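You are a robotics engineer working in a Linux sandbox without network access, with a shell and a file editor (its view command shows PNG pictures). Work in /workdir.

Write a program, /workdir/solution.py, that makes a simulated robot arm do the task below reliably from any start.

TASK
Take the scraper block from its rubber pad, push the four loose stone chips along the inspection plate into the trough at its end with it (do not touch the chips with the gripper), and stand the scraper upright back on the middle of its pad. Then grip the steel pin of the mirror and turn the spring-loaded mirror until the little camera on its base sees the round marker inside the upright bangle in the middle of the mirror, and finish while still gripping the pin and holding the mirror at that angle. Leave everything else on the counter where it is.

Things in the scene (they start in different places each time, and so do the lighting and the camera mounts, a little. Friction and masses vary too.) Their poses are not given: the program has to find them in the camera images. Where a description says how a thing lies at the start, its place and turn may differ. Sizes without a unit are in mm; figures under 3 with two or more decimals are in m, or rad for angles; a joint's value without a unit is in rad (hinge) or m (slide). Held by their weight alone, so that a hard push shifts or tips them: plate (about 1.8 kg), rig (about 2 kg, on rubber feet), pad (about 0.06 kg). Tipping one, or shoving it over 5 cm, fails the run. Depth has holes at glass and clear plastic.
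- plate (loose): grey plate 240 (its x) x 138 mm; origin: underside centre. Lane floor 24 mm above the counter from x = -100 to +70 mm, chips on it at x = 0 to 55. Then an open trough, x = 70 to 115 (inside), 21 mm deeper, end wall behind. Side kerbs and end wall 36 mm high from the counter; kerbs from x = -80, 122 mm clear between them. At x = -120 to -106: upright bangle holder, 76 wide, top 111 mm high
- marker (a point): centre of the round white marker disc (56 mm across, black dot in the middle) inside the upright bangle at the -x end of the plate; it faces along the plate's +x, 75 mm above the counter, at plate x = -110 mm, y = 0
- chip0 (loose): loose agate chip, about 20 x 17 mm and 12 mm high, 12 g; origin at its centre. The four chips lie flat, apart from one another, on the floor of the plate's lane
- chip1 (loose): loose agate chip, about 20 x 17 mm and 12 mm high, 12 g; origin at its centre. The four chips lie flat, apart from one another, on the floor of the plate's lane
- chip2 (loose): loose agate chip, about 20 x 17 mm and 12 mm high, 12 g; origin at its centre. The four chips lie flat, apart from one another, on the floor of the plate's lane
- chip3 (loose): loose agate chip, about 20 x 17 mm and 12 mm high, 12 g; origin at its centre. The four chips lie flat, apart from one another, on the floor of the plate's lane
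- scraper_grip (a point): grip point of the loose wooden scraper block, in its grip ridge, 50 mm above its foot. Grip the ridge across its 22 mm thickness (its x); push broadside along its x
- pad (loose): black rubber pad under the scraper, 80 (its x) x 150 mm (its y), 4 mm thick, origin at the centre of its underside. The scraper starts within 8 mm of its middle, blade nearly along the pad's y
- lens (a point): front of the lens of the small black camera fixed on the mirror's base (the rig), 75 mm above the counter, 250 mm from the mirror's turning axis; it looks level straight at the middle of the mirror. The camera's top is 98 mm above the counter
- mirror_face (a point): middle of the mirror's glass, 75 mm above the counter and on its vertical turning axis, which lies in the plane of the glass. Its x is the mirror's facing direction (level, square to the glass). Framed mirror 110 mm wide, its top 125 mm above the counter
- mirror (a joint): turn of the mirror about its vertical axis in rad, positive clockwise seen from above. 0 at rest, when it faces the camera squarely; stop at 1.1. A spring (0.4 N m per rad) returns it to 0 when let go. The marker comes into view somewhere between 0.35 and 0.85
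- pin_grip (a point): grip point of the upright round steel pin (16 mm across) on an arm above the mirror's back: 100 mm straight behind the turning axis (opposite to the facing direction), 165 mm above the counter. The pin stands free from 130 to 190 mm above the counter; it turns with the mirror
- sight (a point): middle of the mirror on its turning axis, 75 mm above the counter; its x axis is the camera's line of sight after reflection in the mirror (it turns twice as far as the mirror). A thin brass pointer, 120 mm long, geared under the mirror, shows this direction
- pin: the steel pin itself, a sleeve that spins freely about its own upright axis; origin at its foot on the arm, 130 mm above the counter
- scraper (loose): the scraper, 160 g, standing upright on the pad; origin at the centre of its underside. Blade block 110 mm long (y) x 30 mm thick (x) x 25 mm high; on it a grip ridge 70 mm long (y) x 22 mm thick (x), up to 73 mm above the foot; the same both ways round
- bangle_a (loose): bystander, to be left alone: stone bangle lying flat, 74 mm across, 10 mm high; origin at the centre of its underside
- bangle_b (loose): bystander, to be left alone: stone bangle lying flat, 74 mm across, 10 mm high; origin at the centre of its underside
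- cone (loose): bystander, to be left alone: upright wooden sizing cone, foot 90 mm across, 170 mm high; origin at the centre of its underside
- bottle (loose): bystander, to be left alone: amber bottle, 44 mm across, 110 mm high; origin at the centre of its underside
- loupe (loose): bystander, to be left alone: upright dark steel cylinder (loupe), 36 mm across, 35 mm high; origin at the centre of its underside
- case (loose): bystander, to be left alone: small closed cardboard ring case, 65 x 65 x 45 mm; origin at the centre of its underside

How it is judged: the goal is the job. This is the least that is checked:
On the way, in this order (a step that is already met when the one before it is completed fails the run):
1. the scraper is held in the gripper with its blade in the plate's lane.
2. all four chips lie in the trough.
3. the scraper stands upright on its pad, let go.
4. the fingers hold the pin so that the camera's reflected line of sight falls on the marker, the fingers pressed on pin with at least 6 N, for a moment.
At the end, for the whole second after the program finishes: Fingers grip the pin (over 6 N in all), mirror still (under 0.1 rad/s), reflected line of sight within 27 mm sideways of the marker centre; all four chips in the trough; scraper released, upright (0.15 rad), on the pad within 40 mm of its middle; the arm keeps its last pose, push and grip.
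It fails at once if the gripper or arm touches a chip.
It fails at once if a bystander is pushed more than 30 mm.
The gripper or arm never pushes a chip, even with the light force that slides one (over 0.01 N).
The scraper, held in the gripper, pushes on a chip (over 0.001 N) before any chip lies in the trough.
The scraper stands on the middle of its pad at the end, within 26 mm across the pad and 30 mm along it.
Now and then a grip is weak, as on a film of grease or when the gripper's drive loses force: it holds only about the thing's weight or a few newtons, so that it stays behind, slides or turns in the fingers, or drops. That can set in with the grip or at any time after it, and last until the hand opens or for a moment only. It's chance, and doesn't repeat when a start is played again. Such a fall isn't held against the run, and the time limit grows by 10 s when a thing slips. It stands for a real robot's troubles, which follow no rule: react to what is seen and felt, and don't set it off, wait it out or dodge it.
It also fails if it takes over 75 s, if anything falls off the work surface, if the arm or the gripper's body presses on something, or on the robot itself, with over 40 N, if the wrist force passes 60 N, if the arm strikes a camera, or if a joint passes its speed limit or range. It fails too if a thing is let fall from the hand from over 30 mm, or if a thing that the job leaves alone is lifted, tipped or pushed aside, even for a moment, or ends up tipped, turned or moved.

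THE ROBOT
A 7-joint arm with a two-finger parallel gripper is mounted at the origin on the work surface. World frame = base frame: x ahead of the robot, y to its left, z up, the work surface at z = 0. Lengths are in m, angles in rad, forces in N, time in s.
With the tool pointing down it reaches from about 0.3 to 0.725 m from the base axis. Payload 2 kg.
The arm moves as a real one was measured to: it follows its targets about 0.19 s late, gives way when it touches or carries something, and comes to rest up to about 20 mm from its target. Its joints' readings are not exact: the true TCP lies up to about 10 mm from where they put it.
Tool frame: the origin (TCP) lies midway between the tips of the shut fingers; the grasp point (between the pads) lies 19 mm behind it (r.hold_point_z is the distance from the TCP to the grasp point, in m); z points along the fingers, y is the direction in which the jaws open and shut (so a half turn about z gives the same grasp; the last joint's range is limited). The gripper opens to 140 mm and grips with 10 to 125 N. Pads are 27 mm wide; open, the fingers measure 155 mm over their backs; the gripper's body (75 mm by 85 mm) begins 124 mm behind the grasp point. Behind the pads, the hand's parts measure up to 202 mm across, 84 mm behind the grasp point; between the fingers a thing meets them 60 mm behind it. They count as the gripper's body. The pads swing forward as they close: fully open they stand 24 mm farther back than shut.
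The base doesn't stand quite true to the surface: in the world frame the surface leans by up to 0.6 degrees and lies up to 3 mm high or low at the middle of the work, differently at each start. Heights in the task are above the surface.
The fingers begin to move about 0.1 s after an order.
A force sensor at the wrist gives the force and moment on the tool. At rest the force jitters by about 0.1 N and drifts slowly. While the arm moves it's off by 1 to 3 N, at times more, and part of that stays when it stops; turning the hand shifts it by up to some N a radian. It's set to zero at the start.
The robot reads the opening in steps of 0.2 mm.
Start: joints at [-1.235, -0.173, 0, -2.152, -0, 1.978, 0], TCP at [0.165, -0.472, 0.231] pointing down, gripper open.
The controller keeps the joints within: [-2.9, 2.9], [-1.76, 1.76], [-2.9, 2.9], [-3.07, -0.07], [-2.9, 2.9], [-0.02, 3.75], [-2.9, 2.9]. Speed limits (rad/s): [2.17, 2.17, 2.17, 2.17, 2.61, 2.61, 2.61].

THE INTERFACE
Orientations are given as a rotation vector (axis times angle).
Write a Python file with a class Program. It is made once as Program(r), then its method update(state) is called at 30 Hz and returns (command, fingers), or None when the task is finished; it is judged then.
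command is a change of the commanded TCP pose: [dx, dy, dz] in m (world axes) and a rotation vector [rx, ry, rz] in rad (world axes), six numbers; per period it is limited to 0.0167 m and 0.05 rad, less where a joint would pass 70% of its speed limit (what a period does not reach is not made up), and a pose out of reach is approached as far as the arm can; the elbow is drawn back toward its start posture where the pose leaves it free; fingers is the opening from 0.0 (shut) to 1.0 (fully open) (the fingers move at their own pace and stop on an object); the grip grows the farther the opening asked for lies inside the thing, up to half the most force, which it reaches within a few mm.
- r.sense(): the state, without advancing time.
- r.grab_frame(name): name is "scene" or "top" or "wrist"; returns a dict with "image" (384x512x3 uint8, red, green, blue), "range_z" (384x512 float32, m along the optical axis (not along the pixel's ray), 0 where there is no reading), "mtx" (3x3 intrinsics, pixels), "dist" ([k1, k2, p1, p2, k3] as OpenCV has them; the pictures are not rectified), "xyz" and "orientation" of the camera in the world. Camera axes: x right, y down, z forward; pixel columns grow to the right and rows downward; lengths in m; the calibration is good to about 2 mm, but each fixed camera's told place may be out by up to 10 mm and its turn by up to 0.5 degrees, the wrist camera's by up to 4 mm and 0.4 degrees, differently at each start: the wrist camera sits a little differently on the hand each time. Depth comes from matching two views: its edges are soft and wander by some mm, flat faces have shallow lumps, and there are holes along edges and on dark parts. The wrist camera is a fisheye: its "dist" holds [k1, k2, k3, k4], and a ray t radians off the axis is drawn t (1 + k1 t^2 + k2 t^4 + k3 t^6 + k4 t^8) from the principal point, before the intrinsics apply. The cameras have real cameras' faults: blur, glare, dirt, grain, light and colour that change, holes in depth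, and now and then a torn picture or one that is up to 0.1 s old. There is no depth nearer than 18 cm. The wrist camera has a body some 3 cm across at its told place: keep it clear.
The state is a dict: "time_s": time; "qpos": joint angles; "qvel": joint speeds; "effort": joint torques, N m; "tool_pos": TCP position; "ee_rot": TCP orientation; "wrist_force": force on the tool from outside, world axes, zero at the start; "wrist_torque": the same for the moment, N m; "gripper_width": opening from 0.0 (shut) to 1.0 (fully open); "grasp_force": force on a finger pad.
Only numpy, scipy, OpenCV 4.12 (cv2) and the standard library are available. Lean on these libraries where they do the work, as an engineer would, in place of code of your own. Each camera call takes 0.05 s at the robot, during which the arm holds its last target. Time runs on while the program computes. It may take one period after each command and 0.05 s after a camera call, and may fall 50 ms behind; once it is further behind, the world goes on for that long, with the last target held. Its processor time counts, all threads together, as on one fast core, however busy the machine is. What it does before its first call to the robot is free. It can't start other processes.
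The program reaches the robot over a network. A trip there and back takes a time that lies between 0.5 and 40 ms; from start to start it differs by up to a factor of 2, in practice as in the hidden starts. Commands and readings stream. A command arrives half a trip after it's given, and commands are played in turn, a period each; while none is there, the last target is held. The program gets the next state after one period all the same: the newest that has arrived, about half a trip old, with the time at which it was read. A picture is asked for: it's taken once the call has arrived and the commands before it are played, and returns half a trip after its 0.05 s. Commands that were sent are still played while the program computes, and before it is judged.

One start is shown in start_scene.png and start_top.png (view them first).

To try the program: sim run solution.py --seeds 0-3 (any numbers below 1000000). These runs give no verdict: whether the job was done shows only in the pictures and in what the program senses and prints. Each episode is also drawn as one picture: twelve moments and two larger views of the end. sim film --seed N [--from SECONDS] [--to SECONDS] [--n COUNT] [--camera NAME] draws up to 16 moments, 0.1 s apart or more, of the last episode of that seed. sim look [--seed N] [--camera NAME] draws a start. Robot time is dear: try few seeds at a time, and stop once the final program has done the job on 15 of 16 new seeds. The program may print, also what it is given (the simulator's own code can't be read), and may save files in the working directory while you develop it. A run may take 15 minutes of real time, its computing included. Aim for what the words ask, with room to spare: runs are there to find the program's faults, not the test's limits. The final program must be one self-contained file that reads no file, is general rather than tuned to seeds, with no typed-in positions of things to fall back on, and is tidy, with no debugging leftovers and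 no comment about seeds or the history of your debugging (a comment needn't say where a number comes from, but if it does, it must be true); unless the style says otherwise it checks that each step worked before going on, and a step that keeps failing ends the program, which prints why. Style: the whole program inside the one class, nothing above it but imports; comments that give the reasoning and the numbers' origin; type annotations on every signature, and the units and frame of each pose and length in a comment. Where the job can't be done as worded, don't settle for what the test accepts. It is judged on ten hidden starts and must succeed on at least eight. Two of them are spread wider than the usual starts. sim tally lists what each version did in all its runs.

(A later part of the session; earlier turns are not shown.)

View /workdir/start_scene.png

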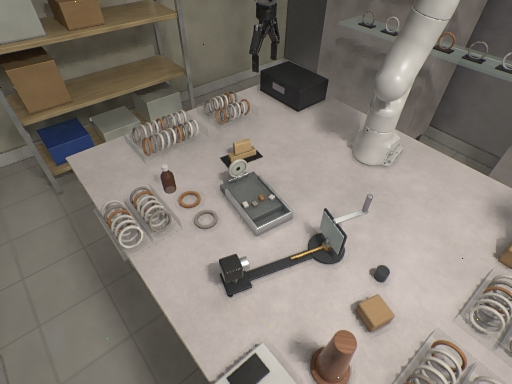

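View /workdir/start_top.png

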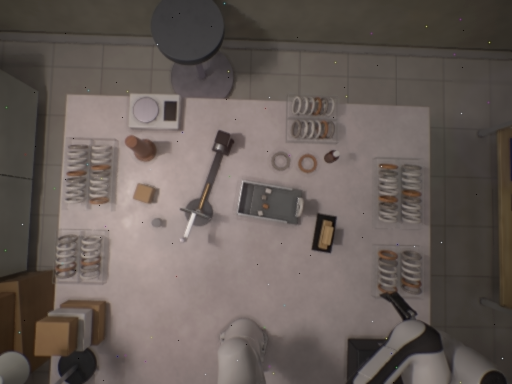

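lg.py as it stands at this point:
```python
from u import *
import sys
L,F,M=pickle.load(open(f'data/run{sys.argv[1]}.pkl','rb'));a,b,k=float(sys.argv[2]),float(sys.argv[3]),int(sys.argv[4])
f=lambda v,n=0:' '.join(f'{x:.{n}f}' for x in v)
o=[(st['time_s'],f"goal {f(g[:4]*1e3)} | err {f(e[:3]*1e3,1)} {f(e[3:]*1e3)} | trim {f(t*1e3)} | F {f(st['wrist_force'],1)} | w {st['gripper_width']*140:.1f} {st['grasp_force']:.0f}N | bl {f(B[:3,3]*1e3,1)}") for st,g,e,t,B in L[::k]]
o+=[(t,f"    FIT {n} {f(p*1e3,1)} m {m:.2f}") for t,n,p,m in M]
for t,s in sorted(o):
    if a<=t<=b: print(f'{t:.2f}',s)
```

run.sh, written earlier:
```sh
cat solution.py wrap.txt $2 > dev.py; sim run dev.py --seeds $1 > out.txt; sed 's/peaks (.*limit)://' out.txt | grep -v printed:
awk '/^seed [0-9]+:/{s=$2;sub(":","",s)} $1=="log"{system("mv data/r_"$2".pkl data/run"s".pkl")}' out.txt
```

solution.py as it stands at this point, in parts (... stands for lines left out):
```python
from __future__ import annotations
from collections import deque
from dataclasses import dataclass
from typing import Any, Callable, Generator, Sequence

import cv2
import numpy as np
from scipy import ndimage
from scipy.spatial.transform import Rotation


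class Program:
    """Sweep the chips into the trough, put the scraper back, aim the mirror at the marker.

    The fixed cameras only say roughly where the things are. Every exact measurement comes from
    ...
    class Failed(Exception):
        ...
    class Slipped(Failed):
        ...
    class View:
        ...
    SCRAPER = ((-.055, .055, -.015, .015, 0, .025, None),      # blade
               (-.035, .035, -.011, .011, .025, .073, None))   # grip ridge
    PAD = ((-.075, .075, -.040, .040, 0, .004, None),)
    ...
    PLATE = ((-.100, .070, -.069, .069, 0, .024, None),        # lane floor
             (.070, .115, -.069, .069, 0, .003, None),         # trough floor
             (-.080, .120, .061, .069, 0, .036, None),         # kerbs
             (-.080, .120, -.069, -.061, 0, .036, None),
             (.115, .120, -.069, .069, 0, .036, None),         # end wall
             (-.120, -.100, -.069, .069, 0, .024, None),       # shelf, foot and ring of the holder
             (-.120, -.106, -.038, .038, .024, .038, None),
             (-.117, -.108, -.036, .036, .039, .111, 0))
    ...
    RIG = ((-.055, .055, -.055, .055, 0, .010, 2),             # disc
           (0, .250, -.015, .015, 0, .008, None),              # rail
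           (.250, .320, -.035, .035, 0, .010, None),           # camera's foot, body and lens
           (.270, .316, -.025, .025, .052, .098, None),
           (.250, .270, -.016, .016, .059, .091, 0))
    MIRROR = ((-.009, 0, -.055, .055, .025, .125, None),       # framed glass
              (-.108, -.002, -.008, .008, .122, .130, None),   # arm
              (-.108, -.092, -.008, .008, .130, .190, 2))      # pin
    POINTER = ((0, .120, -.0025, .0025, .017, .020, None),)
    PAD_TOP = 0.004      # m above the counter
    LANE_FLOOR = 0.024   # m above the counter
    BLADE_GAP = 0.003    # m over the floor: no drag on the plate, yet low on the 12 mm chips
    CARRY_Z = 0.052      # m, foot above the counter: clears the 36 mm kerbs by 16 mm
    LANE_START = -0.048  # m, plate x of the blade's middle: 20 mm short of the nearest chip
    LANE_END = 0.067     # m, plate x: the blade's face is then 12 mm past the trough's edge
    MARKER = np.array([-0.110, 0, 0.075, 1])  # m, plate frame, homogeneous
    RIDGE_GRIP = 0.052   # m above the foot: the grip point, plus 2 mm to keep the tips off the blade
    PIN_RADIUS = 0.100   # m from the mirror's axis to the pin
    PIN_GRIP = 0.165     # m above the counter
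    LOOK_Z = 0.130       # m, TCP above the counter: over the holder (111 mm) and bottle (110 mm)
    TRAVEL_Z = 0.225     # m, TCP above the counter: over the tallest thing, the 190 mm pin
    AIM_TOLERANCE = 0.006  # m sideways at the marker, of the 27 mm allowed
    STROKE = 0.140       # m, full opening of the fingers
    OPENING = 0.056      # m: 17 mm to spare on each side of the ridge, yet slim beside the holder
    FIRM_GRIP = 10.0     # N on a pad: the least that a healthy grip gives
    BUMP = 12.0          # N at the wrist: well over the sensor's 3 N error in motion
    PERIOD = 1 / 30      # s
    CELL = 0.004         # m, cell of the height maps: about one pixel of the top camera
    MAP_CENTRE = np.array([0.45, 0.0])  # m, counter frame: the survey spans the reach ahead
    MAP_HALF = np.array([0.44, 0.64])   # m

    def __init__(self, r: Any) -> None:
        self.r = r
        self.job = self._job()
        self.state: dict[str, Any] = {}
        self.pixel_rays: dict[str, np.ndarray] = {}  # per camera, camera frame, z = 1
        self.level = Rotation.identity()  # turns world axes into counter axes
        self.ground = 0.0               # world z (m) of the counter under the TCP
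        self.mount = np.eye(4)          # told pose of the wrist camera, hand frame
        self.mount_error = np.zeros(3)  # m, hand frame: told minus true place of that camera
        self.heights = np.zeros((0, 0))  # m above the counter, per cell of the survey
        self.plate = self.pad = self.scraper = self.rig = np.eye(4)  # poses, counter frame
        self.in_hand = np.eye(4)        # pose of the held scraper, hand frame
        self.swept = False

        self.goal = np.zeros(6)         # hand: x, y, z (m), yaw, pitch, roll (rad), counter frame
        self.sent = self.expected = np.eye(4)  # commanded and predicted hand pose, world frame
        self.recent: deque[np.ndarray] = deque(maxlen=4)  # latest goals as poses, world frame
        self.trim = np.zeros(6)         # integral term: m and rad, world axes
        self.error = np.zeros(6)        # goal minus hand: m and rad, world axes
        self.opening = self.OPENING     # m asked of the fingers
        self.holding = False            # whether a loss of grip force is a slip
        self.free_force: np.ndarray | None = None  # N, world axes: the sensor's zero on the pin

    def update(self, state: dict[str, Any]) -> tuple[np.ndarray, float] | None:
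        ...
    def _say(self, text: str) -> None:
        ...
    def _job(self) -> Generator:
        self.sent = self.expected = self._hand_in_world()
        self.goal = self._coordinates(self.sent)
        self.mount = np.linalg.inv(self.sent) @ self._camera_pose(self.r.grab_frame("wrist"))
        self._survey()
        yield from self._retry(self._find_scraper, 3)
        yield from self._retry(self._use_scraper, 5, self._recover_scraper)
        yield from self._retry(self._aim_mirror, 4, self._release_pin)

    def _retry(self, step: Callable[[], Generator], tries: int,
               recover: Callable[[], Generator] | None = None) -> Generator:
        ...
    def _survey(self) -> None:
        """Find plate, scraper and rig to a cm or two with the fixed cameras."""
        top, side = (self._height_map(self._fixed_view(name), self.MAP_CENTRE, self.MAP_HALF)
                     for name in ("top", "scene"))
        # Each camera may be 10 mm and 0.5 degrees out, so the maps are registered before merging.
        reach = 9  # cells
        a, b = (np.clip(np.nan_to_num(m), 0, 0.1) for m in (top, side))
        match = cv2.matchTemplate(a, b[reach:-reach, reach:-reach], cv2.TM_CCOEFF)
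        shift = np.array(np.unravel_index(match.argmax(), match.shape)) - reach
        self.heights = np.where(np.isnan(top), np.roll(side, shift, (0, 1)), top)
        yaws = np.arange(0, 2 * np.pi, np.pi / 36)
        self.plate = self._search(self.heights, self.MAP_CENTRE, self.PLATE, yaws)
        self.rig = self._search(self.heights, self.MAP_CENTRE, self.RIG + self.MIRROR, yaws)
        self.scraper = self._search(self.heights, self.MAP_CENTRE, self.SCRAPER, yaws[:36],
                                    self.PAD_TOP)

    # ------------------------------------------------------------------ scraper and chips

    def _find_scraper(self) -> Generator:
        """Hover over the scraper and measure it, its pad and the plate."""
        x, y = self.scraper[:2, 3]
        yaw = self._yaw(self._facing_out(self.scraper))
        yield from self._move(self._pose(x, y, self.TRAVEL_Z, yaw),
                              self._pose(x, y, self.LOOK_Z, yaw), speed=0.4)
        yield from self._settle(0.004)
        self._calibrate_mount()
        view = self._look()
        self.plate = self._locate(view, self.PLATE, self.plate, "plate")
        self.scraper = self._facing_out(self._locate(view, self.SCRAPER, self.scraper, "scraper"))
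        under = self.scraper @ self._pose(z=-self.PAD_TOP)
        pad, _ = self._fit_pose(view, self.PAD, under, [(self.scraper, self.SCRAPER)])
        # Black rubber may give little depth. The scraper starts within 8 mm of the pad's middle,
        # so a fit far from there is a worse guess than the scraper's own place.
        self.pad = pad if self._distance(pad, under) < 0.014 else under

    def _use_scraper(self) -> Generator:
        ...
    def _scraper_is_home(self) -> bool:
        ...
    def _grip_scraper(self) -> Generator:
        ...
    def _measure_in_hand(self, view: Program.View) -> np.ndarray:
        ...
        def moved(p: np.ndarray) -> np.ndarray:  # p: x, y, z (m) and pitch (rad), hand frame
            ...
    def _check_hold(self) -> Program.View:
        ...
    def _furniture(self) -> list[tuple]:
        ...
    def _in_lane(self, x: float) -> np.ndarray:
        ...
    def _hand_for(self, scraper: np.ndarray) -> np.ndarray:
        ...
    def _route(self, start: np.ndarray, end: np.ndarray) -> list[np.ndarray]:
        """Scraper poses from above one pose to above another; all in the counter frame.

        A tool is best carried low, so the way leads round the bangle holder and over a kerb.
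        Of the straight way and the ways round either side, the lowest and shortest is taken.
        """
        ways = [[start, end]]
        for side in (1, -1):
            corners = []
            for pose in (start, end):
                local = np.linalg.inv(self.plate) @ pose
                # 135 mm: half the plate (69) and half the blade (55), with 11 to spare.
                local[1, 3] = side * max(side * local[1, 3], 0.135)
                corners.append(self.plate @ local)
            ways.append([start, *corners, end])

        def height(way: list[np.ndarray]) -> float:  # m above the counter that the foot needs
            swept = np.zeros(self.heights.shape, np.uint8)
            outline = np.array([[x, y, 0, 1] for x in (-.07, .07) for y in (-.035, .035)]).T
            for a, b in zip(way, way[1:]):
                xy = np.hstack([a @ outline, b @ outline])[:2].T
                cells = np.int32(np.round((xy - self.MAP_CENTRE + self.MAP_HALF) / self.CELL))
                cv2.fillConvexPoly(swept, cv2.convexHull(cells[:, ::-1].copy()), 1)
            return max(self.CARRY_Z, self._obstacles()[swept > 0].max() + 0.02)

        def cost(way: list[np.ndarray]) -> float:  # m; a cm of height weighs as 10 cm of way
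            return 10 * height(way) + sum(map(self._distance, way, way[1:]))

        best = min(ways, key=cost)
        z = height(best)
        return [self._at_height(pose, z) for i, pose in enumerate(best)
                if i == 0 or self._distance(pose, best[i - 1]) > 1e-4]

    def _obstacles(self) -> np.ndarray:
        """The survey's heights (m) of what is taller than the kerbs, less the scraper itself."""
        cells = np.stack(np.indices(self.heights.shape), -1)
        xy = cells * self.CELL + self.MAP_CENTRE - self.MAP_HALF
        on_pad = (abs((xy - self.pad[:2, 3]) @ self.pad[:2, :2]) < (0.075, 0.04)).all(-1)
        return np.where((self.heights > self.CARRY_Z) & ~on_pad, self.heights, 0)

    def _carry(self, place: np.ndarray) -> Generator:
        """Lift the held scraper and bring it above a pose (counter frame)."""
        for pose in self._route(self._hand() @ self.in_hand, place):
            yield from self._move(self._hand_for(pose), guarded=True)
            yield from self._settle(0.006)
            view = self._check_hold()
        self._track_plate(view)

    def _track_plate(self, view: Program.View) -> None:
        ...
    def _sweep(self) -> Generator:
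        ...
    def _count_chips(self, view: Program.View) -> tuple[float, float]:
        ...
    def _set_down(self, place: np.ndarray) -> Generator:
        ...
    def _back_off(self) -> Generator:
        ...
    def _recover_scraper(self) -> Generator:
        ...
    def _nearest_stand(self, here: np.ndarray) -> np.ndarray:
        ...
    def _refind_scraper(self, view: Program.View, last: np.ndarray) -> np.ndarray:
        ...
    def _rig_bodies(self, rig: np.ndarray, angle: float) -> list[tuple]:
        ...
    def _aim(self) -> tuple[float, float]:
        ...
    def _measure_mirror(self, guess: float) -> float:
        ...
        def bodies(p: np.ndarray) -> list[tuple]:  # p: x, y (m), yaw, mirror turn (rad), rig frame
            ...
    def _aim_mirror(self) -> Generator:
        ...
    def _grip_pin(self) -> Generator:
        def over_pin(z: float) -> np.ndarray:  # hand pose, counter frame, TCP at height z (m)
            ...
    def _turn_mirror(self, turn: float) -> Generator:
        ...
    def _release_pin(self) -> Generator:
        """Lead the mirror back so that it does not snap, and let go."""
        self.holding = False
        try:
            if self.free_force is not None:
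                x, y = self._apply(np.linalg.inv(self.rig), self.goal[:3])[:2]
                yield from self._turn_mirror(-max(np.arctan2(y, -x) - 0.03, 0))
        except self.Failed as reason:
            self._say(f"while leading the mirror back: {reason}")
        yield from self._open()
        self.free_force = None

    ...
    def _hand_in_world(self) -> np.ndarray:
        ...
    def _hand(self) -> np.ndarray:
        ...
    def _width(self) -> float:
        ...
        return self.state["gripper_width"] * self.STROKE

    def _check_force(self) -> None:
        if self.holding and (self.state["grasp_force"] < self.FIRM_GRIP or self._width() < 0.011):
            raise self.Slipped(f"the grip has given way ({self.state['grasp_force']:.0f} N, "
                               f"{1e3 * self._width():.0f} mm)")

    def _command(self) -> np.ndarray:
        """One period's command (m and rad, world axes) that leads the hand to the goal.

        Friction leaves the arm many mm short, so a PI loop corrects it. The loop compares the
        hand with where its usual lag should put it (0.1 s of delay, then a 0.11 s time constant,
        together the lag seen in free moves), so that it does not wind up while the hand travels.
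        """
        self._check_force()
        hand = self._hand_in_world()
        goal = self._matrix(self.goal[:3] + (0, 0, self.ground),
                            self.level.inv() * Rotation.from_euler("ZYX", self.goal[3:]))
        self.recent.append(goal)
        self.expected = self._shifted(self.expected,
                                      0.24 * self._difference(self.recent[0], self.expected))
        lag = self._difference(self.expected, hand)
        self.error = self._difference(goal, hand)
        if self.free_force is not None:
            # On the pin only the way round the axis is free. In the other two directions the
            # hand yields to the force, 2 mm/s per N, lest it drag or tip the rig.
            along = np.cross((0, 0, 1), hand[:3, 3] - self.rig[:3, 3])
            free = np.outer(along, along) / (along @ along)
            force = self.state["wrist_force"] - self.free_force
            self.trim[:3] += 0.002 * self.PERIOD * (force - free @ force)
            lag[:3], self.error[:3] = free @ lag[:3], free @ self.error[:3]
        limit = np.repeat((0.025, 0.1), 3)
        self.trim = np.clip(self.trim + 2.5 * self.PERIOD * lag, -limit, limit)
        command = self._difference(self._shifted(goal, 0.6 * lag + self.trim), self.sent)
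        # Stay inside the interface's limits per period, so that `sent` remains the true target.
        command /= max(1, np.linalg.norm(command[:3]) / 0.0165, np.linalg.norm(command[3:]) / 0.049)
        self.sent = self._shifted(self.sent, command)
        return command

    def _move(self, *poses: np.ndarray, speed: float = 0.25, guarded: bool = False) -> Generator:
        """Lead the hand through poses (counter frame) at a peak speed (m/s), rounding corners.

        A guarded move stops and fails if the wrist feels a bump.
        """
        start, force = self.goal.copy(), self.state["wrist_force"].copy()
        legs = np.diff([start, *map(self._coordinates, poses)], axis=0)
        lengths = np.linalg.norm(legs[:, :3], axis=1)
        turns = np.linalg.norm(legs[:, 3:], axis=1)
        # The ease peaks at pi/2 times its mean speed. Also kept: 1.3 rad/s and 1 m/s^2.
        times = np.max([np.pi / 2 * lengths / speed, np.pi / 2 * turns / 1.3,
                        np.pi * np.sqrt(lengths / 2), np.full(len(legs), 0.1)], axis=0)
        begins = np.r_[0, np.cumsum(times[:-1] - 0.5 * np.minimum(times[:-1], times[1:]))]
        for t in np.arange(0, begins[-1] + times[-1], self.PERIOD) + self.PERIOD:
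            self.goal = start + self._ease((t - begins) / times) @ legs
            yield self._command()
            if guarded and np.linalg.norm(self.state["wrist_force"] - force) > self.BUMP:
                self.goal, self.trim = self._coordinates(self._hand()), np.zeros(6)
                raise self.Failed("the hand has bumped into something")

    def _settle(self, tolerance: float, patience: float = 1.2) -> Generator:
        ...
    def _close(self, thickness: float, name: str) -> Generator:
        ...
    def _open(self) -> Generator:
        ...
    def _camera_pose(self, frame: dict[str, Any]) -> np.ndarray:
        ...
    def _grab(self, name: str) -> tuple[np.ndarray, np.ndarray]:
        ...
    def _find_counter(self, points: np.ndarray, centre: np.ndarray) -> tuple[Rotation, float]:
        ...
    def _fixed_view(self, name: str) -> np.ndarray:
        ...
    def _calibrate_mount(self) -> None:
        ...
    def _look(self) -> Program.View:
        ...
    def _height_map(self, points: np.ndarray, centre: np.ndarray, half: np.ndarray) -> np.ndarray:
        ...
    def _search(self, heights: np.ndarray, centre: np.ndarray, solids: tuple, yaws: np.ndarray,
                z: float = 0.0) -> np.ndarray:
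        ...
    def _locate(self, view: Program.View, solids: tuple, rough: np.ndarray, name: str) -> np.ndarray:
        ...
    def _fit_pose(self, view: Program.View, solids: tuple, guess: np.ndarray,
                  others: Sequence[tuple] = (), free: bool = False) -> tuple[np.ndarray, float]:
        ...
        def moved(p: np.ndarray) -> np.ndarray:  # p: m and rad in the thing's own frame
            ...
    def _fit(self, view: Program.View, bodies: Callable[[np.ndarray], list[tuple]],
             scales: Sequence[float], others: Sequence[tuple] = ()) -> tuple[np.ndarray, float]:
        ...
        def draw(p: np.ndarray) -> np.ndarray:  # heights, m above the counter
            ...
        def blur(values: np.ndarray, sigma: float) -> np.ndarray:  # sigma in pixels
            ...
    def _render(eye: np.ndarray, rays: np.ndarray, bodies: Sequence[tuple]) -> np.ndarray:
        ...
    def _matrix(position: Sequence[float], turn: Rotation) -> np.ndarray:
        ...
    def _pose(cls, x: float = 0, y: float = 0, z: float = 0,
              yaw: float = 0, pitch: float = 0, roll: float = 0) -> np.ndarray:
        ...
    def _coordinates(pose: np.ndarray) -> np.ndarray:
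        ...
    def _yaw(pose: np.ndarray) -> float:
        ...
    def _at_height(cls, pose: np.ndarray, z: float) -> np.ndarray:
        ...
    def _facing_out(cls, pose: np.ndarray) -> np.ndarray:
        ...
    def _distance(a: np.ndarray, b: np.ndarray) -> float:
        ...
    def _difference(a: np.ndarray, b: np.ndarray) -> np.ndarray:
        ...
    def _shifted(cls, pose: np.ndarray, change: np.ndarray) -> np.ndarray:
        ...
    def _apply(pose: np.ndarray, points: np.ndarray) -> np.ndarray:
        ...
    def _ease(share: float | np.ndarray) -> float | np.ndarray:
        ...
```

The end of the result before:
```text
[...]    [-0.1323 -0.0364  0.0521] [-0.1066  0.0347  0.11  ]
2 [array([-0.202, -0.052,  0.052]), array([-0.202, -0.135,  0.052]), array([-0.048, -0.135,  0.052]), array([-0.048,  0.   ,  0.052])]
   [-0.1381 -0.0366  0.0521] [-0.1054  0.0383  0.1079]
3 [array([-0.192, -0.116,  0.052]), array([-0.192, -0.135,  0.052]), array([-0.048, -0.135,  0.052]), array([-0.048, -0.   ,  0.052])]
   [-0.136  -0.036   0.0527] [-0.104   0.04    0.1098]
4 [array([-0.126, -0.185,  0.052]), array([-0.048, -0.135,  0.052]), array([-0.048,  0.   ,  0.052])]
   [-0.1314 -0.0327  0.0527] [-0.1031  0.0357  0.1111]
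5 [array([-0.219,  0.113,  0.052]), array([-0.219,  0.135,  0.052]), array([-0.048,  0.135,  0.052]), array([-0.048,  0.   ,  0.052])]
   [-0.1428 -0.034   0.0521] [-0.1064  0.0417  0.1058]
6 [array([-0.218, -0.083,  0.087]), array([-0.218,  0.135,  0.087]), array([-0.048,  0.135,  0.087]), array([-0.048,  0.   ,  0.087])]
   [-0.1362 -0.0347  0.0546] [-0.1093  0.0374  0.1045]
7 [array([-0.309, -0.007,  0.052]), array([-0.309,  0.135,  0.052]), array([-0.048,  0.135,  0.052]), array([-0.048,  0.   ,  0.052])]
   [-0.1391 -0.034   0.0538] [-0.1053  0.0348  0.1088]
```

```bash
cd /workdir; cat > ed.py <<'E'
class Ed:
    def __enter__(s): s.s=open('solution.py').read();return s
    def rep(s,a,b):
        assert s.s.count(a)==1,(s.s.count(a),a);s.s=s.s.replace(a,b)
    def span(s,a,b,new):
        assert s.s.count(a)==1,(s.s.count(a),a);i=s.s.index(a);j=s.s.index(b,i);s.s=s.s[:i]+new+s.s[j:]
    def __exit__(s,t,*a):
        if t is None: open('solution.py','w').write(s.s)
E
python3 - <<'E'
from ed import Ed
with Ed() as e:
    e.span("    def _command(","        if self.free_force is not None:\n            # On the pin",'''    def _friction_lead(self, motion: np.ndarray) -> np.ndarray:
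        """How far the target must lead the hand to overcome the joints' friction.

        Both the result and `motion`, the goal's latest step, are m and rad in world axes. Each
        joint's friction reverses within 1 mrad of its travel; the arm's compliance turns these
        torques into a lead. Without it the joints break loose one by one and the hand swerves.
        """
        link, axes, origins = np.eye(4), [], []
        for (a, d, twist), q in zip(self.LINKS, self.state["qpos"]):
            link = link @ self._pose(a, roll=twist * np.pi / 2) @ self._pose(z=d, yaw=q)
            axes.append(link[:3, 2])
            origins.append(link[:3, 3])
        at_tcp, at_flange = (np.hstack([np.cross(axes, point - origins), axes]).T for point in
                             (self.state["tool_pos"], origins[-1] + self.FLANGE * axes[-1]))
        self.sliding = np.clip(self.sliding + np.linalg.pinv(at_tcp) @ motion / 0.001, -1, 1)
        stiffness = np.diag(self.JOINT_STIFFNESS) + at_flange.T * self.FLANGE_STIFFNESS @ at_flange
        # Only 90 %, so that the lead alone cannot set a resting joint moving.
        return at_tcp @ np.linalg.solve(stiffness, 0.9 * self.sliding * self.JOINT_FRICTION)

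    def _command(self) -> np.ndarray:
        """One period's command (m and rad, world axes) that leads the hand to the goal.

        A PID loop compares the hand with where its usual lag should put it (three periods of
        delay, then two first-order stages), so that it does not wind up while the hand travels.
        Lag and gains were tuned against overshoot on the fitted model of the arm.
        """
        self._check_force()
        hand = self._hand_in_world()
        goal = self._matrix(self.goal[:3] + (0, 0, self.ground),
                            self.level.inv() * Rotation.from_euler("ZYX", self.goal[3:]))
        self.recent.append(goal)
        expected = self.recent[0]
        for i, stage in enumerate(self.stages):
            expected = self.stages[i] = self._shifted(stage, 0.28 * self._difference(expected, stage))
        lag = self._difference(expected, hand)
        self.error = self._difference(goal, hand)
''')
    e.span("        limit = np.repeat((0.025","        # Stay inside",'''        limit = np.repeat((0.012, 0.05), 3)
        self.trim = np.clip(self.trim + 0.85 * self.PERIOD * lag, -limit, limit)
        # A picture leaves a gap between two states; a late one may even bring the same state twice.
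        rate = (lag - self.lag) / max(self.state["time_s"] - self.lag_time, self.PERIOD)
        self.lag, self.lag_time = lag, self.state["time_s"]
        lead = self._friction_lead(self._difference(goal, self.recent[-2]) + 0.008 * lag)
        target = self._shifted(goal, 0.6 * lag + self.trim + 0.13 * rate + lead)
        command = self._difference(target, self.sent)
''')
    e.span("        self.sent = self.expected = np.eye(4)","        self.trim =",'''        self.sent = np.eye(4)           # commanded pose of the hand, world frame
        self.recent: deque[np.ndarray] = deque(maxlen=4)  # latest goals as poses, world frame
        self.stages: list[np.ndarray] = []  # those poses after each stage of the lag model
        self.lag = np.zeros(6)          # lag model minus hand: m and rad, world axes
        self.lag_time = 0.0             # s, when that was read
        self.sliding = np.zeros(7)      # per joint, -1 to 1: the way it is being led
''')
    e.rep("        self.sent = self.expected = self._hand_in_world()\n","        self.sent = self._hand_in_world()\n        self.recent.append(self.sent)\n        self.stages = [self.sent, self.sent]\n")
    e.rep("    def __init__(self, r: Any)",'''    # The arm. Its links are a Franka Panda's, which reproduce the reported TCP: modified
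    # Denavit-Hartenberg a (m), d (m) and twist (quarter turns). The rest was fitted to logged moves.
    LINKS = ((0, .333, 0), (0, 0, -1), (0, .316, 1), (.0825, 0, 1), (-.0825, .384, -1), (0, 0, 1),
             (.088, 0, 1))
    FLANGE = 0.107                                           # m along the last joint's axis
    JOINT_STIFFNESS = (11, 41, 66, 17, 33, 26, 11)           # N m/rad
    FLANGE_STIFFNESS = (430, 430, 430, 14, 14, 14)           # N/m and N m/rad
    JOINT_FRICTION = (.83, 1.49, .95, .75, .77, .55, .39)    # N m

    def __init__(self, r: Any)''')
    e.rep("        self.heights = np.zeros((0, 0))  # m above the counter, per cell of the survey\n","        self.clutter = np.zeros((0, 3))  # m, counter frame: points on things to keep clear of\n")
    e.span("        self.heights = np.where(np.isnan(top)","    # -----",'''        heights = np.where(np.isnan(top), np.roll(side, shift, (0, 1)), top)
        yaws = np.arange(0, 2 * np.pi, np.pi / 36)
        self.plate = self._search(heights, self.MAP_CENTRE, self.PLATE, yaws)
        self.rig = self._search(heights, self.MAP_CENTRE, self.RIG + self.MIRROR, yaws)
        self.scraper = self._search(heights, self.MAP_CENTRE, self.SCRAPER, yaws[:36], self.PAD_TOP)
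        # Whatever else stands three times the noise high is clutter. Plate and scraper are cut
        # out with 35 mm to spare for their soft edges.
        raised = heights > 0.009
        self.clutter = np.c_[np.argwhere(raised) * self.CELL + self.MAP_CENTRE - self.MAP_HALF,
                             heights[raised]]
        for pose, half in ((self.plate, (0.155, 0.104)), (self.scraper, (0.09, 0.05))):
            local = self._apply(np.linalg.inv(pose), self.clutter)
            self.clutter = self.clutter[(abs(local[:, :2]) > half).any(1)]

''')
    e.rep('''        self.scraper = self._facing_out(self._locate(view, self.SCRAPER, self.scraper, "scraper"))
''','''        self.scraper = self._facing_out(self._locate(view, self.SCRAPER, self.scraper, "scraper"))
        self.clutter[:, :2] += self.scraper[:2, 3] - (x, y)  # the survey's error hereabouts
''')
    e.span("            ways.append([start, *corners, end])","    def _carry(",'''            ways += [[start, *via, end] for via in (corners, corners[:1], corners[1:])]
        holder = [(x, y, 0.111) for x in (-0.120, -0.106) for y in np.linspace(-0.038, 0.038, 5)]
        obstacles = np.vstack([self.clutter, self._apply(self.plate, np.array(holder))])
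        outline = np.array([(x, y, 0) for x in (-0.075, 0.075) for y in (-0.035, 0.035)])

        def passed_over(way: list[np.ndarray]) -> np.ndarray:
            # Heights (m) of the obstacles within 20 mm of the blade's track.
            under = np.zeros(len(obstacles), bool)
            for leg in zip(way, way[1:]):
                track = Delaunay(np.vstack([self._apply(pose, outline) for pose in leg])[:, :2])
                under |= track.find_simplex(obstacles[:, :2]) >= 0
            return obstacles[under, 2]

        def plan(way: list[np.ndarray]) -> tuple[float, list[np.ndarray]]:
            # Cost in m of way: height and leaving the arm's reach weigh tenfold, and each point
            # of low clutter that the scraper could fall on weighs 3 mm.
            heights = passed_over(way)
            z = np.max(heights + 0.02, initial=self.CARRY_Z)
            radii = np.array([np.linalg.norm(pose[:2, 3]) for pose in way])
            cost = (sum(map(self._distance, way, way[1:])) + 0.003 * len(heights)
                    + 10 * (z + abs(radii - np.clip(radii, 0.32, 0.70)).max()))
            stops = [start] + [b for a, b in zip(way, way[1:]) if self._distance(a, b) > 1e-4]
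            return cost, [self._at_height(pose, z) for pose in stops]

        return min(map(plan, ways), key=lambda planned: planned[0])[1]

''')
    e.rep("from scipy.spatial.transform","from scipy.spatial import Delaunay\nfrom scipy.spatial.transform")
    e.rep("            yield from self._settle(0.006)\n            view = self._check_hold()","            yield from self._settle(0.012)\n            view = self._check_hold()")
    e.rep("1.3 rad/s and 1 m/s^2","1.3 rad/s and 0.6 m/s^2");e.rep("np.sqrt(lengths / 2)","np.sqrt(lengths / 1.2)")
E
sh run.sh 2; python3 lg.py 2 0 80 7 | grep -v FIT | cut -d'|' -f1,2,4,6
```

```text
seed 2: ran (42.25 s, 3.62 s of it while the program computed)
   {'wrist_N': 7.55, 'joint_speed': 0.34}
     19.8 s  chips seen by area: 0.0 in the lane, 3.8 in the trough
     26.7 s  scraper back, 2 mm from the middle of its pad
     40.5 s  holding the mirror at 0.590 rad, +2 mm off the marker
    log 97096 mount [0.0032 0.0027 0.    ] min match 0.77
seed 2 drawn, picture: /workdir/pics/film_11_2.png
1 run
0.00 goal 164 -469 227 -1234 | err 0.3 0.1 -0.0 -0 -0 1 | F 0.0 0.0 0.0 | bl -415.0 249.9 226.7
4.17 goal 183 -460 227 -1175 | err 18.5 8.4 0.2 -1 -0 57 | F -1.3 -0.4 0.0 | bl -414.4 249.5 226.4
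4.40 goal 227 -440 226 -1036 | err 46.1 21.0 1.9 -5 -3 143 | F -1.5 -0.6 -0.6 | bl -403.5 234.2 224.4
4.63 goal 290 -411 226 -839 | err 66.2 30.2 0.6 -3 -3 212 | F -0.7 -0.4 1.3 | bl -376.4 195.7 225.4
4.87 goal 360 -378 226 -619 | err 77.6 33.4 -0.1 2 -1 246 | F -0.2 0.3 0.1 | bl -337.2 142.9 225.8
5.10 goal 426 -347 225 -413 | err 74.0 32.9 1.0 1 -0 237 | F 1.2 -1.2 -1.7 | bl -294.7 80.2 224.4
5.33 goal 475 -324 221 -259 | err 57.6 22.8 -4.5 -2 4 185 | F 0.6 0.9 -0.8 | bl -250.7 21.2 225.1
5.57 goal 500 -313 192 -181 | err 33.6 13.1 -28.7 -1 3 107 | F -0.1 1.3 1.1 | bl -221.4 -23.2 220.3
5.80 goal 502 -312 154 -175 | err 9.4 2.9 -38.8 4 -5 23 | F 0.8 0.6 -0.1 | bl -205.8 -47.1 192.4
6.03 goal 502 -312 131 -175 | err 1.5 1.9 -25.7 -4 -3 13 | F -0.5 0.6 0.8 | bl -203.5 -54.7 156.7
6.27 goal 502 -312 130 -175 | err 1.2 0.9 -1.5 -3 -6 5 | F 0.5 -0.6 -1.1 | bl -202.5 -54.8 131.5
6.73 goal 499 -315 120 -186 | err 0.2 2.0 -7.7 -11 -4 1 | F 0.0 -0.5 -0.4 | bl -195.9 -58.0 127.8
6.97 goal 491 -322 98 -210 | err -7.3 -5.6 -23.7 -4 1 -25 | F 1.0 0.9 0.9 | bl -195.3 -58.2 121.8
7.20 goal 490 -324 92 -217 | err 0.9 2.3 -8.0 -4 0 -7 | F -0.6 -0.8 -0.3 | bl -206.8 -49.8 100.2
7.43 goal 490 -324 89 -217 | err 0.7 0.6 -3.1 -5 -2 -2 | F 0.1 0.6 0.3 | bl -205.0 -49.8 92.4
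7.67 goal 490 -324 65 -217 | err 2.6 2.9 -24.8 -2 -2 3 | F -0.1 -0.4 0.6 | bl -207.6 -48.3 89.9
7.90 goal 490 -324 40 -217 | err -1.2 -1.5 -29.6 2 4 -1 | F -0.5 -0.1 0.7 | bl -202.6 -51.3 70.1
8.13 goal 490 -324 37 -217 | err 1.8 0.8 -5.3 -2 -1 2 | F -0.5 -0.3 -0.6 | bl -205.4 -48.6 42.5
8.37 goal 490 -324 37 -217 | err -1.0 -1.3 -1.0 1 0 -2 | F 0.2 0.7 0.1 | bl -202.9 -51.1 38.2
8.60 goal 490 -324 37 -217 | err 1.2 1.3 -0.6 2 -2 2 | F 0.3 -0.4 -0.4 | bl -205.8 -49.3 37.8
8.83 goal 490 -324 37 -217 | err 0.1 0.1 -0.9 4 -2 -1 | F -0.3 0.7 2.2 | bl -204.5 -50.2 38.1
9.16 goal 489 -324 45 -217 | err 0.8 1.1 6.6 7 -5 1 | F -1.1 -0.1 3.3 | bl -205.9 -49.4 3.6
9.39 goal 489 -325 72 -218 | err 0.5 -1.2 30.6 -6 -0 -2 | F 0.2 0.3 -2.6 | bl -204.2 -48.8 6.1
9.62 goal 488 -326 87 -218 | err -1.7 0.2 18.7 -3 3 -1 | F 0.1 -0.5 -0.8 | bl -205.8 -51.0 33.3
9.96 goal 491 -327 87 -218 | err 4.3 -0.9 1.9 -5 4 -0 | F 0.0 0.0 -1.8 | bl -205.7 -48.1 50.1
10.19 goal 517 -331 87 -218 | err 26.8 -7.1 0.8 -4 3 -4 | F -1.1 -0.2 -2.1 | bl -203.5 -51.1 51.3
10.43 goal 552 -337 87 -218 | err 40.1 -10.4 -2.1 -1 8 -4 | F -0.7 0.0 -1.3 | bl -202.7 -73.5 54.1
10.66 goal 572 -341 87 -218 | err 26.3 -8.7 0.5 -3 5 -3 | F 1.2 0.6 -2.7 | bl -202.0 -107.3 51.5
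10.89 goal 573 -341 87 -218 | err 4.7 -3.3 2.0 -6 -0 -4 | F 0.4 0.1 -1.1 | bl -203.4 -129.7 49.9
11.22 goal 576 -321 87 -212 | err 2.4 19.3 2.3 -2 2 4 | F 0.1 -0.5 -1.0 | bl -205.3 -135.9 49.6
11.46 goal 584 -278 87 -200 | err 5.6 46.9 3.3 -4 -4 13 | F 0.1 -1.0 -1.6 | bl -189.6 -137.4 48.6
11.69 goal 592 -229 87 -186 | err 5.8 54.0 1.8 -2 -5 14 | F 0.1 0.1 -2.1 | bl -147.1 -138.3 50.2
11.93 goal 598 -194 87 -176 | err 6.4 41.4 1.7 -2 -10 11 | F -0.1 0.4 -1.3 | bl -98.9 -135.5 50.3
12.16 goal 600 -185 87 -174 | err 1.6 12.2 0.9 -1 -6 1 | F 0.5 2.0 -1.9 | bl -60.3 -135.3 51.1
12.48 goal 595 -184 87 -174 | err -3.8 3.5 1.9 2 -9 -0 | F 0.1 -0.2 -1.8 | bl -51.0 -133.7 50.1
12.72 goal 564 -179 87 -174 | err -32.3 7.2 1.6 -2 -3 1 | F 1.3 -0.2 -1.2 | bl -49.5 -131.3 50.3
12.95 goal 519 -171 87 -174 | err -51.0 11.0 2.3 -4 -8 1 | F 1.0 -0.4 -1.7 | bl -50.0 -104.6 49.7
13.18 goal 481 -164 87 -174 | err -47.3 11.6 0.5 -1 -9 0 | F 0.7 -0.6 -2.5 | bl -51.3 -62.3 51.5
13.42 goal 467 -162 87 -174 | err -20.7 6.3 -0.1 -1 -4 1 | F -0.8 -0.1 -1.8 | bl -50.6 -21.3 52.1
13.74 goal 467 -161 86 -172 | err 1.1 2.5 -3.2 6 2 3 | F -0.0 0.2 -1.9 | bl -52.2 1.3 54.2
13.97 goal 468 -160 81 -167 | err 2.6 3.7 -6.0 5 2 6 | F 0.3 0.2 -1.4 | bl -52.3 1.8 52.0
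14.21 goal 468 -160 81 -167 | err 2.0 0.7 0.0 3 -2 -2 | F 0.3 0.3 -2.0 | bl -49.2 1.9 46.0
14.44 goal 468 -160 76 -167 | err 1.8 0.4 -4.4 3 -2 -3 | F 0.2 0.3 -1.7 | bl -48.8 1.8 45.5
14.68 goal 468 -160 62 -167 | err 1.3 0.4 -16.1 3 -1 -3 | F 0.3 0.5 -0.8 | bl -48.7 1.2 43.4
14.91 goal 468 -160 62 -167 | err 2.9 -0.8 -0.6 -0 -5 -0 | F -0.7 0.4 -2.7 | bl -47.7 3.1 27.6
15.14 goal 468 -160 62 -167 | err 0.5 -0.2 1.1 1 0 -1 | F 0.2 0.4 -1.3 | bl -47.9 0.5 25.9
15.47 goal 469 -154 62 -167 | err 1.4 5.5 1.0 2 0 0 | F -0.3 0.2 -1.4 | bl -48.6 0.1 26.1
15.70 goal 472 -140 62 -167 | err 2.2 16.0 0.0 3 3 0 | F 0.0 -0.2 -1.3 | bl -44.1 -0.8 27.0
15.93 goal 475 -121 62 -166 | err 3.1 20.5 -0.8 3 5 -0 | F 0.4 0.4 -1.3 | bl -30.3 -0.7 27.8
16.17 goal 477 -107 62 -166 | err 1.8 16.9 -0.6 3 5 -1 | F -0.2 0.2 -2.0 | bl -12.2 -1.3 27.6
16.40 goal 478 -103 62 -166 | err 2.2 6.8 -0.8 1 -0 -1 | F 0.2 0.2 -1.9 | bl 2.4 1.0 27.8
16.63 goal 478 -103 62 -166 | err 1.0 1.2 -0.8 1 -0 -1 | F -0.4 0.6 -1.6 | bl 8.1 0.8 27.8
16.97 goal 478 -100 62 -166 | err 1.4 3.7 -0.4 2 -2 -1 | F 0.1 -0.1 -1.8 | bl 8.9 1.7 27.3
17.20 goal 481 -87 62 -166 | err 3.5 14.2 -0.6 1 -3 1 | F -0.4 -0.4 -2.0 | bl 11.1 1.8 27.5
17.43 goal 484 -69 62 -167 | err 4.6 20.1 -0.6 1 -4 0 | F -0.1 -0.2 -2.3 | bl 23.4 1.6 27.6
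17.67 goal 487 -53 62 -167 | err 4.4 18.4 -0.5 1 -3 -1 | F -0.5 0.0 -1.9 | bl 40.9 1.4 27.5
17.90 goal 488 -46 62 -167 | err 2.9 9.1 -0.7 1 -2 0 | F -0.3 0.2 -1.7 | bl 57.5 1.4 27.7
18.13 goal 488 -46 62 -167 | err 2.0 1.7 -0.7 1 -1 1 | F 0.1 0.6 -1.6 | bl 65.0 1.7 27.7
18.37 goal 488 -46 62 -167 | err 1.7 0.5 -0.8 1 -1 -0 | F 0.2 0.3 -1.2 | bl 66.2 1.6 27.8
18.70 goal 486 -58 62 -167 | err -0.5 -11.1 -0.1 2 -2 0 | F 0.2 0.9 -1.1 | bl 65.5 1.6 27.4
18.93 goal 481 -88 63 -168 | err -4.1 -27.9 0.7 1 -0 2 | F 0.2 0.8 -1.6 | bl 52.2 0.8 27.4
19.17 goal 475 -124 64 -168 | err -6.5 -38.2 1.2 2 2 3 | F -0.1 1.4 -1.3 | bl 26.2 0.0 27.9
19.40 goal 470 -151 65 -169 | err -3.0 -28.2 1.2 1 2 5 | F -0.7 -0.5 -2.4 | bl -11.9 1.7 28.6
19.63 goal 469 -159 65 -169 | err -3.4 -11.1 -0.8 1 4 2 | F 0.7 -0.5 -1.5 | bl -36.5 -1.6 30.8
19.96 goal 469 -159 66 -169 | err -1.5 0.3 1.0 -2 6 1 | F 0.3 1.1 -2.1 | bl -47.2 -2.1 30.2
20.19 goal 468 -160 82 -173 | err -1.3 -1.5 16.4 -4 -0 -4 | F 0.1 0.5 -2.3 | bl -46.5 -0.8 31.1
20.43 goal 468 -160 87 -174 | err -3.1 -0.8 7.5 -2 3 -2 | F 0.1 -0.1 -1.4 | bl -47.2 -2.7 44.5
20.75 goal 479 -162 87 -174 | err 12.1 -2.4 -0.7 -3 -1 -0 | F -0.8 0.8 -1.5 | bl -48.2 1.2 52.7
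20.98 goal 516 -168 87 -174 | err 38.3 -8.4 -1.7 -1 4 -1 | F -0.2 0.3 -1.6 | bl -46.7 -9.5 53.7
21.22 goal 562 -176 87 -174 | err 53.6 -10.7 -2.8 1 3 -1 | F -2.1 1.6 -1.5 | bl -47.0 -39.9 54.7
21.45 goal 595 -181 87 -174 | err 41.2 -8.5 -1.4 2 5 -1 | F -0.2 -0.0 -1.5 | bl -47.1 -86.1 53.4
21.68 goal 602 -183 87 -174 | err 12.4 -2.4 0.6 2 7 -1 | F -0.1 -0.1 -0.7 | bl -48.4 -122.6 51.4
22.01 goal 601 -188 87 -176 | err -1.7 -6.1 2.3 -3 -0 -3 | F 0.6 -0.2 -1.6 | bl -47.2 -135.5 49.6
22.24 goal 596 -219 87 -187 | err -6.8 -33.4 1.4 -2 -0 -10 | F 0.4 0.9 -2.0 | bl -51.3 -136.0 50.6
22.48 goal 588 -267 87 -204 | err -9.3 -49.8 1.0 1 -2 -17 | F 0.1 0.8 -1.5 | bl -83.3 -135.8 51.0
22.71 goal 580 -312 87 -220 | err -7.7 -50.4 0.5 0 -3 -16 | F -0.2 0.8 -1.0 | bl -129.0 -134.1 51.5
22.94 goal 576 -337 87 -229 | err -3.2 -29.0 0.7 -1 -2 -6 | F -0.3 -0.8 -2.3 | bl -175.9 -133.3 51.3
23.18 goal 575 -339 87 -229 | err -1.3 -4.2 0.2 -1 7 1 | F 0.0 -0.6 -1.7 | bl -202.7 -135.9 51.9
23.51 goal 556 -336 87 -229 | err -19.7 1.1 0.3 -2 3 -0 | F 0.0 0.7 -1.3 | bl -204.8 -135.4 51.7
23.74 goal 521 -329 87 -229 | err -42.2 8.9 3.6 -4 -3 1 | F 1.6 0.1 -1.6 | bl -208.6 -122.8 48.4
23.98 goal 495 -325 87 -229 | err -36.3 7.8 1.3 -4 -4 1 | F -0.6 -0.5 -1.8 | bl -208.5 -90.2 50.7
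24.21 goal 492 -324 87 -229 | err -9.9 3.0 0.8 -4 -3 1 | F -0.3 -0.2 -1.1 | bl -208.0 -60.2 51.2
24.54 goal 492 -324 81 -229 | err -2.9 0.6 -7.8 1 1 1 | F 0.1 0.0 -0.3 | bl -205.3 -54.7 54.3
24.77 goal 492 -324 61 -229 | err 1.6 -0.6 -20.1 -4 -7 1 | F -0.2 0.6 -1.8 | bl -204.7 -50.0 46.1
25.01 goal 492 -324 41 -229 | err -0.5 -1.1 -23.1 -3 -3 -1 | F 0.2 1.3 -1.2 | bl -203.9 -52.2 29.7
25.24 goal 492 -324 37 -229 | err -0.0 -0.3 -4.2 -1 -1 -0 | F 0.5 -0.2 -2.8 | bl -204.8 -51.9 6.7
25.48 goal 492 -324 37 -229 | err -0.5 -1.2 -1.0 -3 -1 -1 | F -0.5 0.1 -1.2 | bl -203.8 -52.3 3.5
25.71 goal 492 -324 39 -229 | err -0.2 -0.5 0.8 -3 0 -0 | F -0.3 -0.1 0.5 | bl -204.5 -52.1 3.1
25.94 goal 492 -324 62 -229 | err -1.3 -0.8 22.5 -2 2 -1 | F -0.0 0.1 -0.5 | bl -203.8 -53.3 4.4
26.18 goal 492 -324 100 -229 | err -1.3 0.7 40.0 1 -2 -2 | F -0.6 -0.3 -1.3 | bl -205.2 -53.4 24.6
26.41 goal 492 -324 127 -229 | err -2.2 -0.4 29.5 2 2 -2 | F 0.4 0.4 0.5 | bl -203.8 -54.3 62.3
26.64 goal 492 -324 130 -229 | err -2.6 0.1 3.9 5 6 -1 | F 0.5 -0.3 1.1 | bl -204.2 -55.0 91.2
26.97 goal 492 -324 138 -229 | err -0.2 -1.5 7.2 1 1 -1 | F -0.2 0.1 0.4 | bl -202.8 -52.3 96.0
27.20 goal 493 -323 170 -228 | err 0.0 -1.1 33.9 0 -2 -1 | F 0.3 0.0 -1.7 | bl -203.0 -52.6 101.7
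27.43 goal 493 -316 207 -200 | err -1.5 6.8 40.2 1 1 26 | F -1.4 -0.2 -0.0 | bl -203.1 -54.4 132.3
27.67 goal 491 -288 225 -94 | err -3.6 27.1 21.8 -0 5 105 | F 0.3 -0.9 0.9 | bl -195.6 -53.6 168.2
27.90 goal 488 -242 225 85 | err -8.5 51.1 1.1 1 11 191 | F 0.5 -0.4 1.6 | bl -173.1 -51.5 189.0
28.13 goal 483 -180 225 322 | err -9.0 66.2 2.1 -3 -1 260 | F -0.5 -1.4 -0.7 | bl -127.5 -39.2 188.0
28.37 goal 478 -107 225 601 | err -10.9 80.6 -2.9 1 2 311 | F 1.0 -1.0 2.0 | bl -70.7 -26.0 193.0
28.60 goal 472 -29 225 901 | err -8.1 84.1 1.2 3 -5 339 | F 0.4 0.7 -1.4 | bl 1.5 -4.8 189.0
28.83 goal 467 49 225 1200 | err -8.5 85.0 -2.1 -2 5 345 | F 0.4 0.7 1.2 | bl 76.8 13.1 192.2
29.07 goal 461 121 225 1476 | err -3.9 79.3 0.7 7 3 322 | F 1.9 -0.5 -0.6 | bl 151.3 35.9 189.4
29.30 goal 457 182 225 1709 | err 0.3 72.0 -0.1 5 6 278 | F -0.9 -0.9 -0.9 | bl 217.0 55.8 190.2
29.53 goal 454 227 225 1881 | err -1.3 52.0 -0.0 -0 4 213 | F 1.2 1.9 0.9 | bl 280.7 68.4 190.1
29.77 goal 452 252 225 1979 | err 0.6 33.9 0.3 -2 2 133 | F -1.4 0.8 -0.2 | bl 323.4 79.6 189.9
30.00 goal 451 258 225 2001 | err 2.6 12.3 1.3 7 -2 44 | F -1.3 0.0 -0.0 | bl 349.4 86.6 188.9
30.23 goal 451 258 225 2001 | err -1.0 4.1 -0.2 7 3 7 | F -0.6 0.7 0.5 | bl 358.2 84.3 190.3
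30.75 goal 451 257 220 1995 | err -0.3 3.0 0.2 9 -24 -3 | F -0.7 0.0 0.1 | bl 355.4 87.0 185.1
30.98 goal 450 254 206 1978 | err -2.7 -1.3 -14.5 3 -8 -15 | F -1.0 0.0 1.1 | bl 357.2 85.5 185.2
31.22 goal 450 254 205 1977 | err -0.8 5.6 -0.6 3 -10 1 | F -0.4 -0.8 -1.1 | bl 349.9 86.3 170.7
31.45 goal 450 254 205 1977 | err 0.3 1.5 0.3 1 -6 2 | F -0.8 0.9 0.1 | bl 353.8 87.9 169.5
31.68 goal 450 254 189 1977 | err -1.6 5.4 -14.6 3 -4 6 | F -0.2 -0.6 0.5 | bl 350.3 85.3 169.0
31.92 goal 450 254 162 1977 | err 0.7 0.5 -30.0 4 0 1 | F -1.1 1.0 0.9 | bl 354.7 88.3 157.4
32.15 goal 450 254 147 1977 | err -1.5 4.9 -18.3 6 -2 4 | F -0.2 -0.4 -0.1 | bl 350.7 85.5 130.0
32.38 goal 450 254 146 1977 | err 2.0 0.1 -1.9 7 -3 -1 | F -1.3 1.5 -0.4 | bl 354.8 89.7 113.2
32.62 goal 450 254 146 1977 | err -1.2 3.7 -0.4 4 0 7 | F -0.5 -0.9 0.2 | bl 351.8 85.9 111.7
32.94 goal 449 255 146 1981 | err -0.8 4.2 -0.5 6 1 8 | F -0.8 -0.2 -0.2 | bl 350.6 88.1 111.8
33.17 goal 449 255 146 1981 | err 0.3 2.1 -0.4 4 -0 -5 | F -0.5 -0.2 -0.1 | bl 352.6 89.6 111.7
33.41 goal 449 255 146 1981 | err 0.8 0.9 -0.4 1 -1 -4 | F -0.7 0.2 -0.3 | bl 353.8 90.4 111.7
33.64 goal 449 255 146 1981 | err 1.8 -1.1 -0.2 1 -1 -8 | F -1.2 1.1 0.1 | bl 355.6 91.6 111.6
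33.88 goal 449 255 146 1981 | err 0.1 1.7 -0.3 -0 -1 -2 | F -1.0 -0.6 0.0 | bl 353.2 89.5 111.6
34.11 goal 449 255 146 1981 | err 2.1 -2.0 -0.3 -0 -1 -10 | F -0.7 1.3 0.5 | bl 356.6 92.1 111.6
34.34 goal 449 255 146 1981 | err 0.7 1.1 0.0 -1 -2 4 | F 0.3 -1.5 0.3 | bl 353.5 89.5 111.6
34.58 goal 449 255 146 1981 | err -0.9 -1.4 0.0 -3 2 -2 | F -1.6 -0.0 1.3 | bl 357.0 90.0 111.9
34.81 goal 450 256 146 1981 | err -0.6 -0.9 0.0 -3 2 -0 | F -0.9 0.2 1.0 | bl 357.0 90.0 111.9
35.04 goal 452 259 146 1981 | err 1.6 2.3 0.0 -4 2 2 | F -0.6 -0.0 -0.3 | bl 357.1 90.0 112.0
35.27 goal 456 265 146 1981 | err 4.8 6.9 0.0 1 1 -0 | F -0.8 -0.4 -0.6 | bl 358.3 89.3 112.0
35.51 goal 463 272 146 1981 | err 7.2 9.1 0.0 1 0 -0 | F -1.8 0.0 -0.4 | bl 364.1 86.5 112.0
35.74 goal 470 279 146 1981 | err 9.1 9.7 0.0 1 1 0 | F -1.3 -0.0 -0.4 | bl 371.7 82.1 112.1
35.98 goal 479 285 146 1981 | err 10.4 9.1 0.0 1 -0 -0 | F -2.3 -0.1 0.3 | bl 379.6 76.4 112.2
36.21 goal 486 289 146 1981 | err 10.4 7.4 0.0 1 -2 -1 | F -2.4 0.3 0.0 | bl 387.0 70.0 112.3
36.44 goal 491 292 146 1981 | err 8.5 5.0 0.0 1 -2 0 | F -3.3 -0.6 0.1 | bl 393.1 63.6 112.3
36.67 goal 493 293 146 1981 | err 4.9 2.5 0.0 0 -2 1 | F -3.2 0.0 0.9 | bl 397.4 58.2 112.4
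36.91 goal 494 293 146 1981 | err 2.0 0.9 0.0 1 -3 1 | F -3.0 -0.0 0.4 | bl 399.4 55.4 112.4
37.14 goal 494 293 146 1981 | err 1.4 0.6 0.0 1 -3 2 | F -3.0 0.3 0.2 | bl 399.8 54.9 112.4
37.38 goal 494 293 146 1981 | err 1.2 0.5 0.0 1 -2 1 | F -3.2 0.5 0.2 | bl 399.9 54.7 112.4
37.61 goal 494 293 146 1981 | err 1.2 0.5 0.0 1 -2 1 | F -2.9 0.2 0.3 | bl 399.9 54.6 112.4
37.84 goal 494 293 146 1981 | err 1.1 0.5 0.0 1 -2 1 | F -3.0 0.2 0.1 | bl 400.0 54.5 112.4
38.08 goal 494 293 146 1981 | err 1.1 0.5 0.0 1 -2 1 | F -3.0 0.3 0.2 | bl 400.0 54.5 112.4
38.31 goal 494 293 146 1981 | err 1.1 0.5 0.0 1 -2 1 | F -3.1 0.2 0.1 | bl 400.0 54.5 112.4
38.64 goal 495 294 146 1981 | err 2.4 1.1 0.0 2 -3 1 | F -3.0 -0.1 0.1 | bl 400.0 54.0 112.0
38.88 goal 495 294 146 1981 | err 2.0 0.9 0.0 1 -3 1 | F -3.1 0.0 0.0 | bl 400.4 53.3 112.0
39.11 goal 495 294 146 1981 | err 1.0 0.4 0.0 1 -2 2 | F -3.1 0.2 0.0 | bl 401.1 52.3 112.0
39.34 goal 495 294 146 1981 | err 1.0 0.4 0.0 1 -2 2 | F -3.1 0.3 -0.1 | bl 401.1 52.3 112.0
39.58 goal 495 294 146 1981 | err 1.0 0.4 0.0 2 -2 1 | F -3.3 0.2 -0.1 | bl 401.1 52.2 112.0
39.81 goal 495 294 146 1981 | err 1.0 0.4 0.0 2 -2 1 | F -3.3 0.4 -0.1 | bl 401.1 52.2 112.0
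40.04 goal 495 294 146 1981 | err 0.9 0.4 0.0 2 -2 1 | F -3.5 0.2 -0.2 | bl 401.1 52.2 112.0
40.27 goal 495 294 146 1981 | err 0.9 0.4 0.0 2 -2 1 | F -3.5 0.3 -0.2 | bl 401.1 52.2 112.0
```

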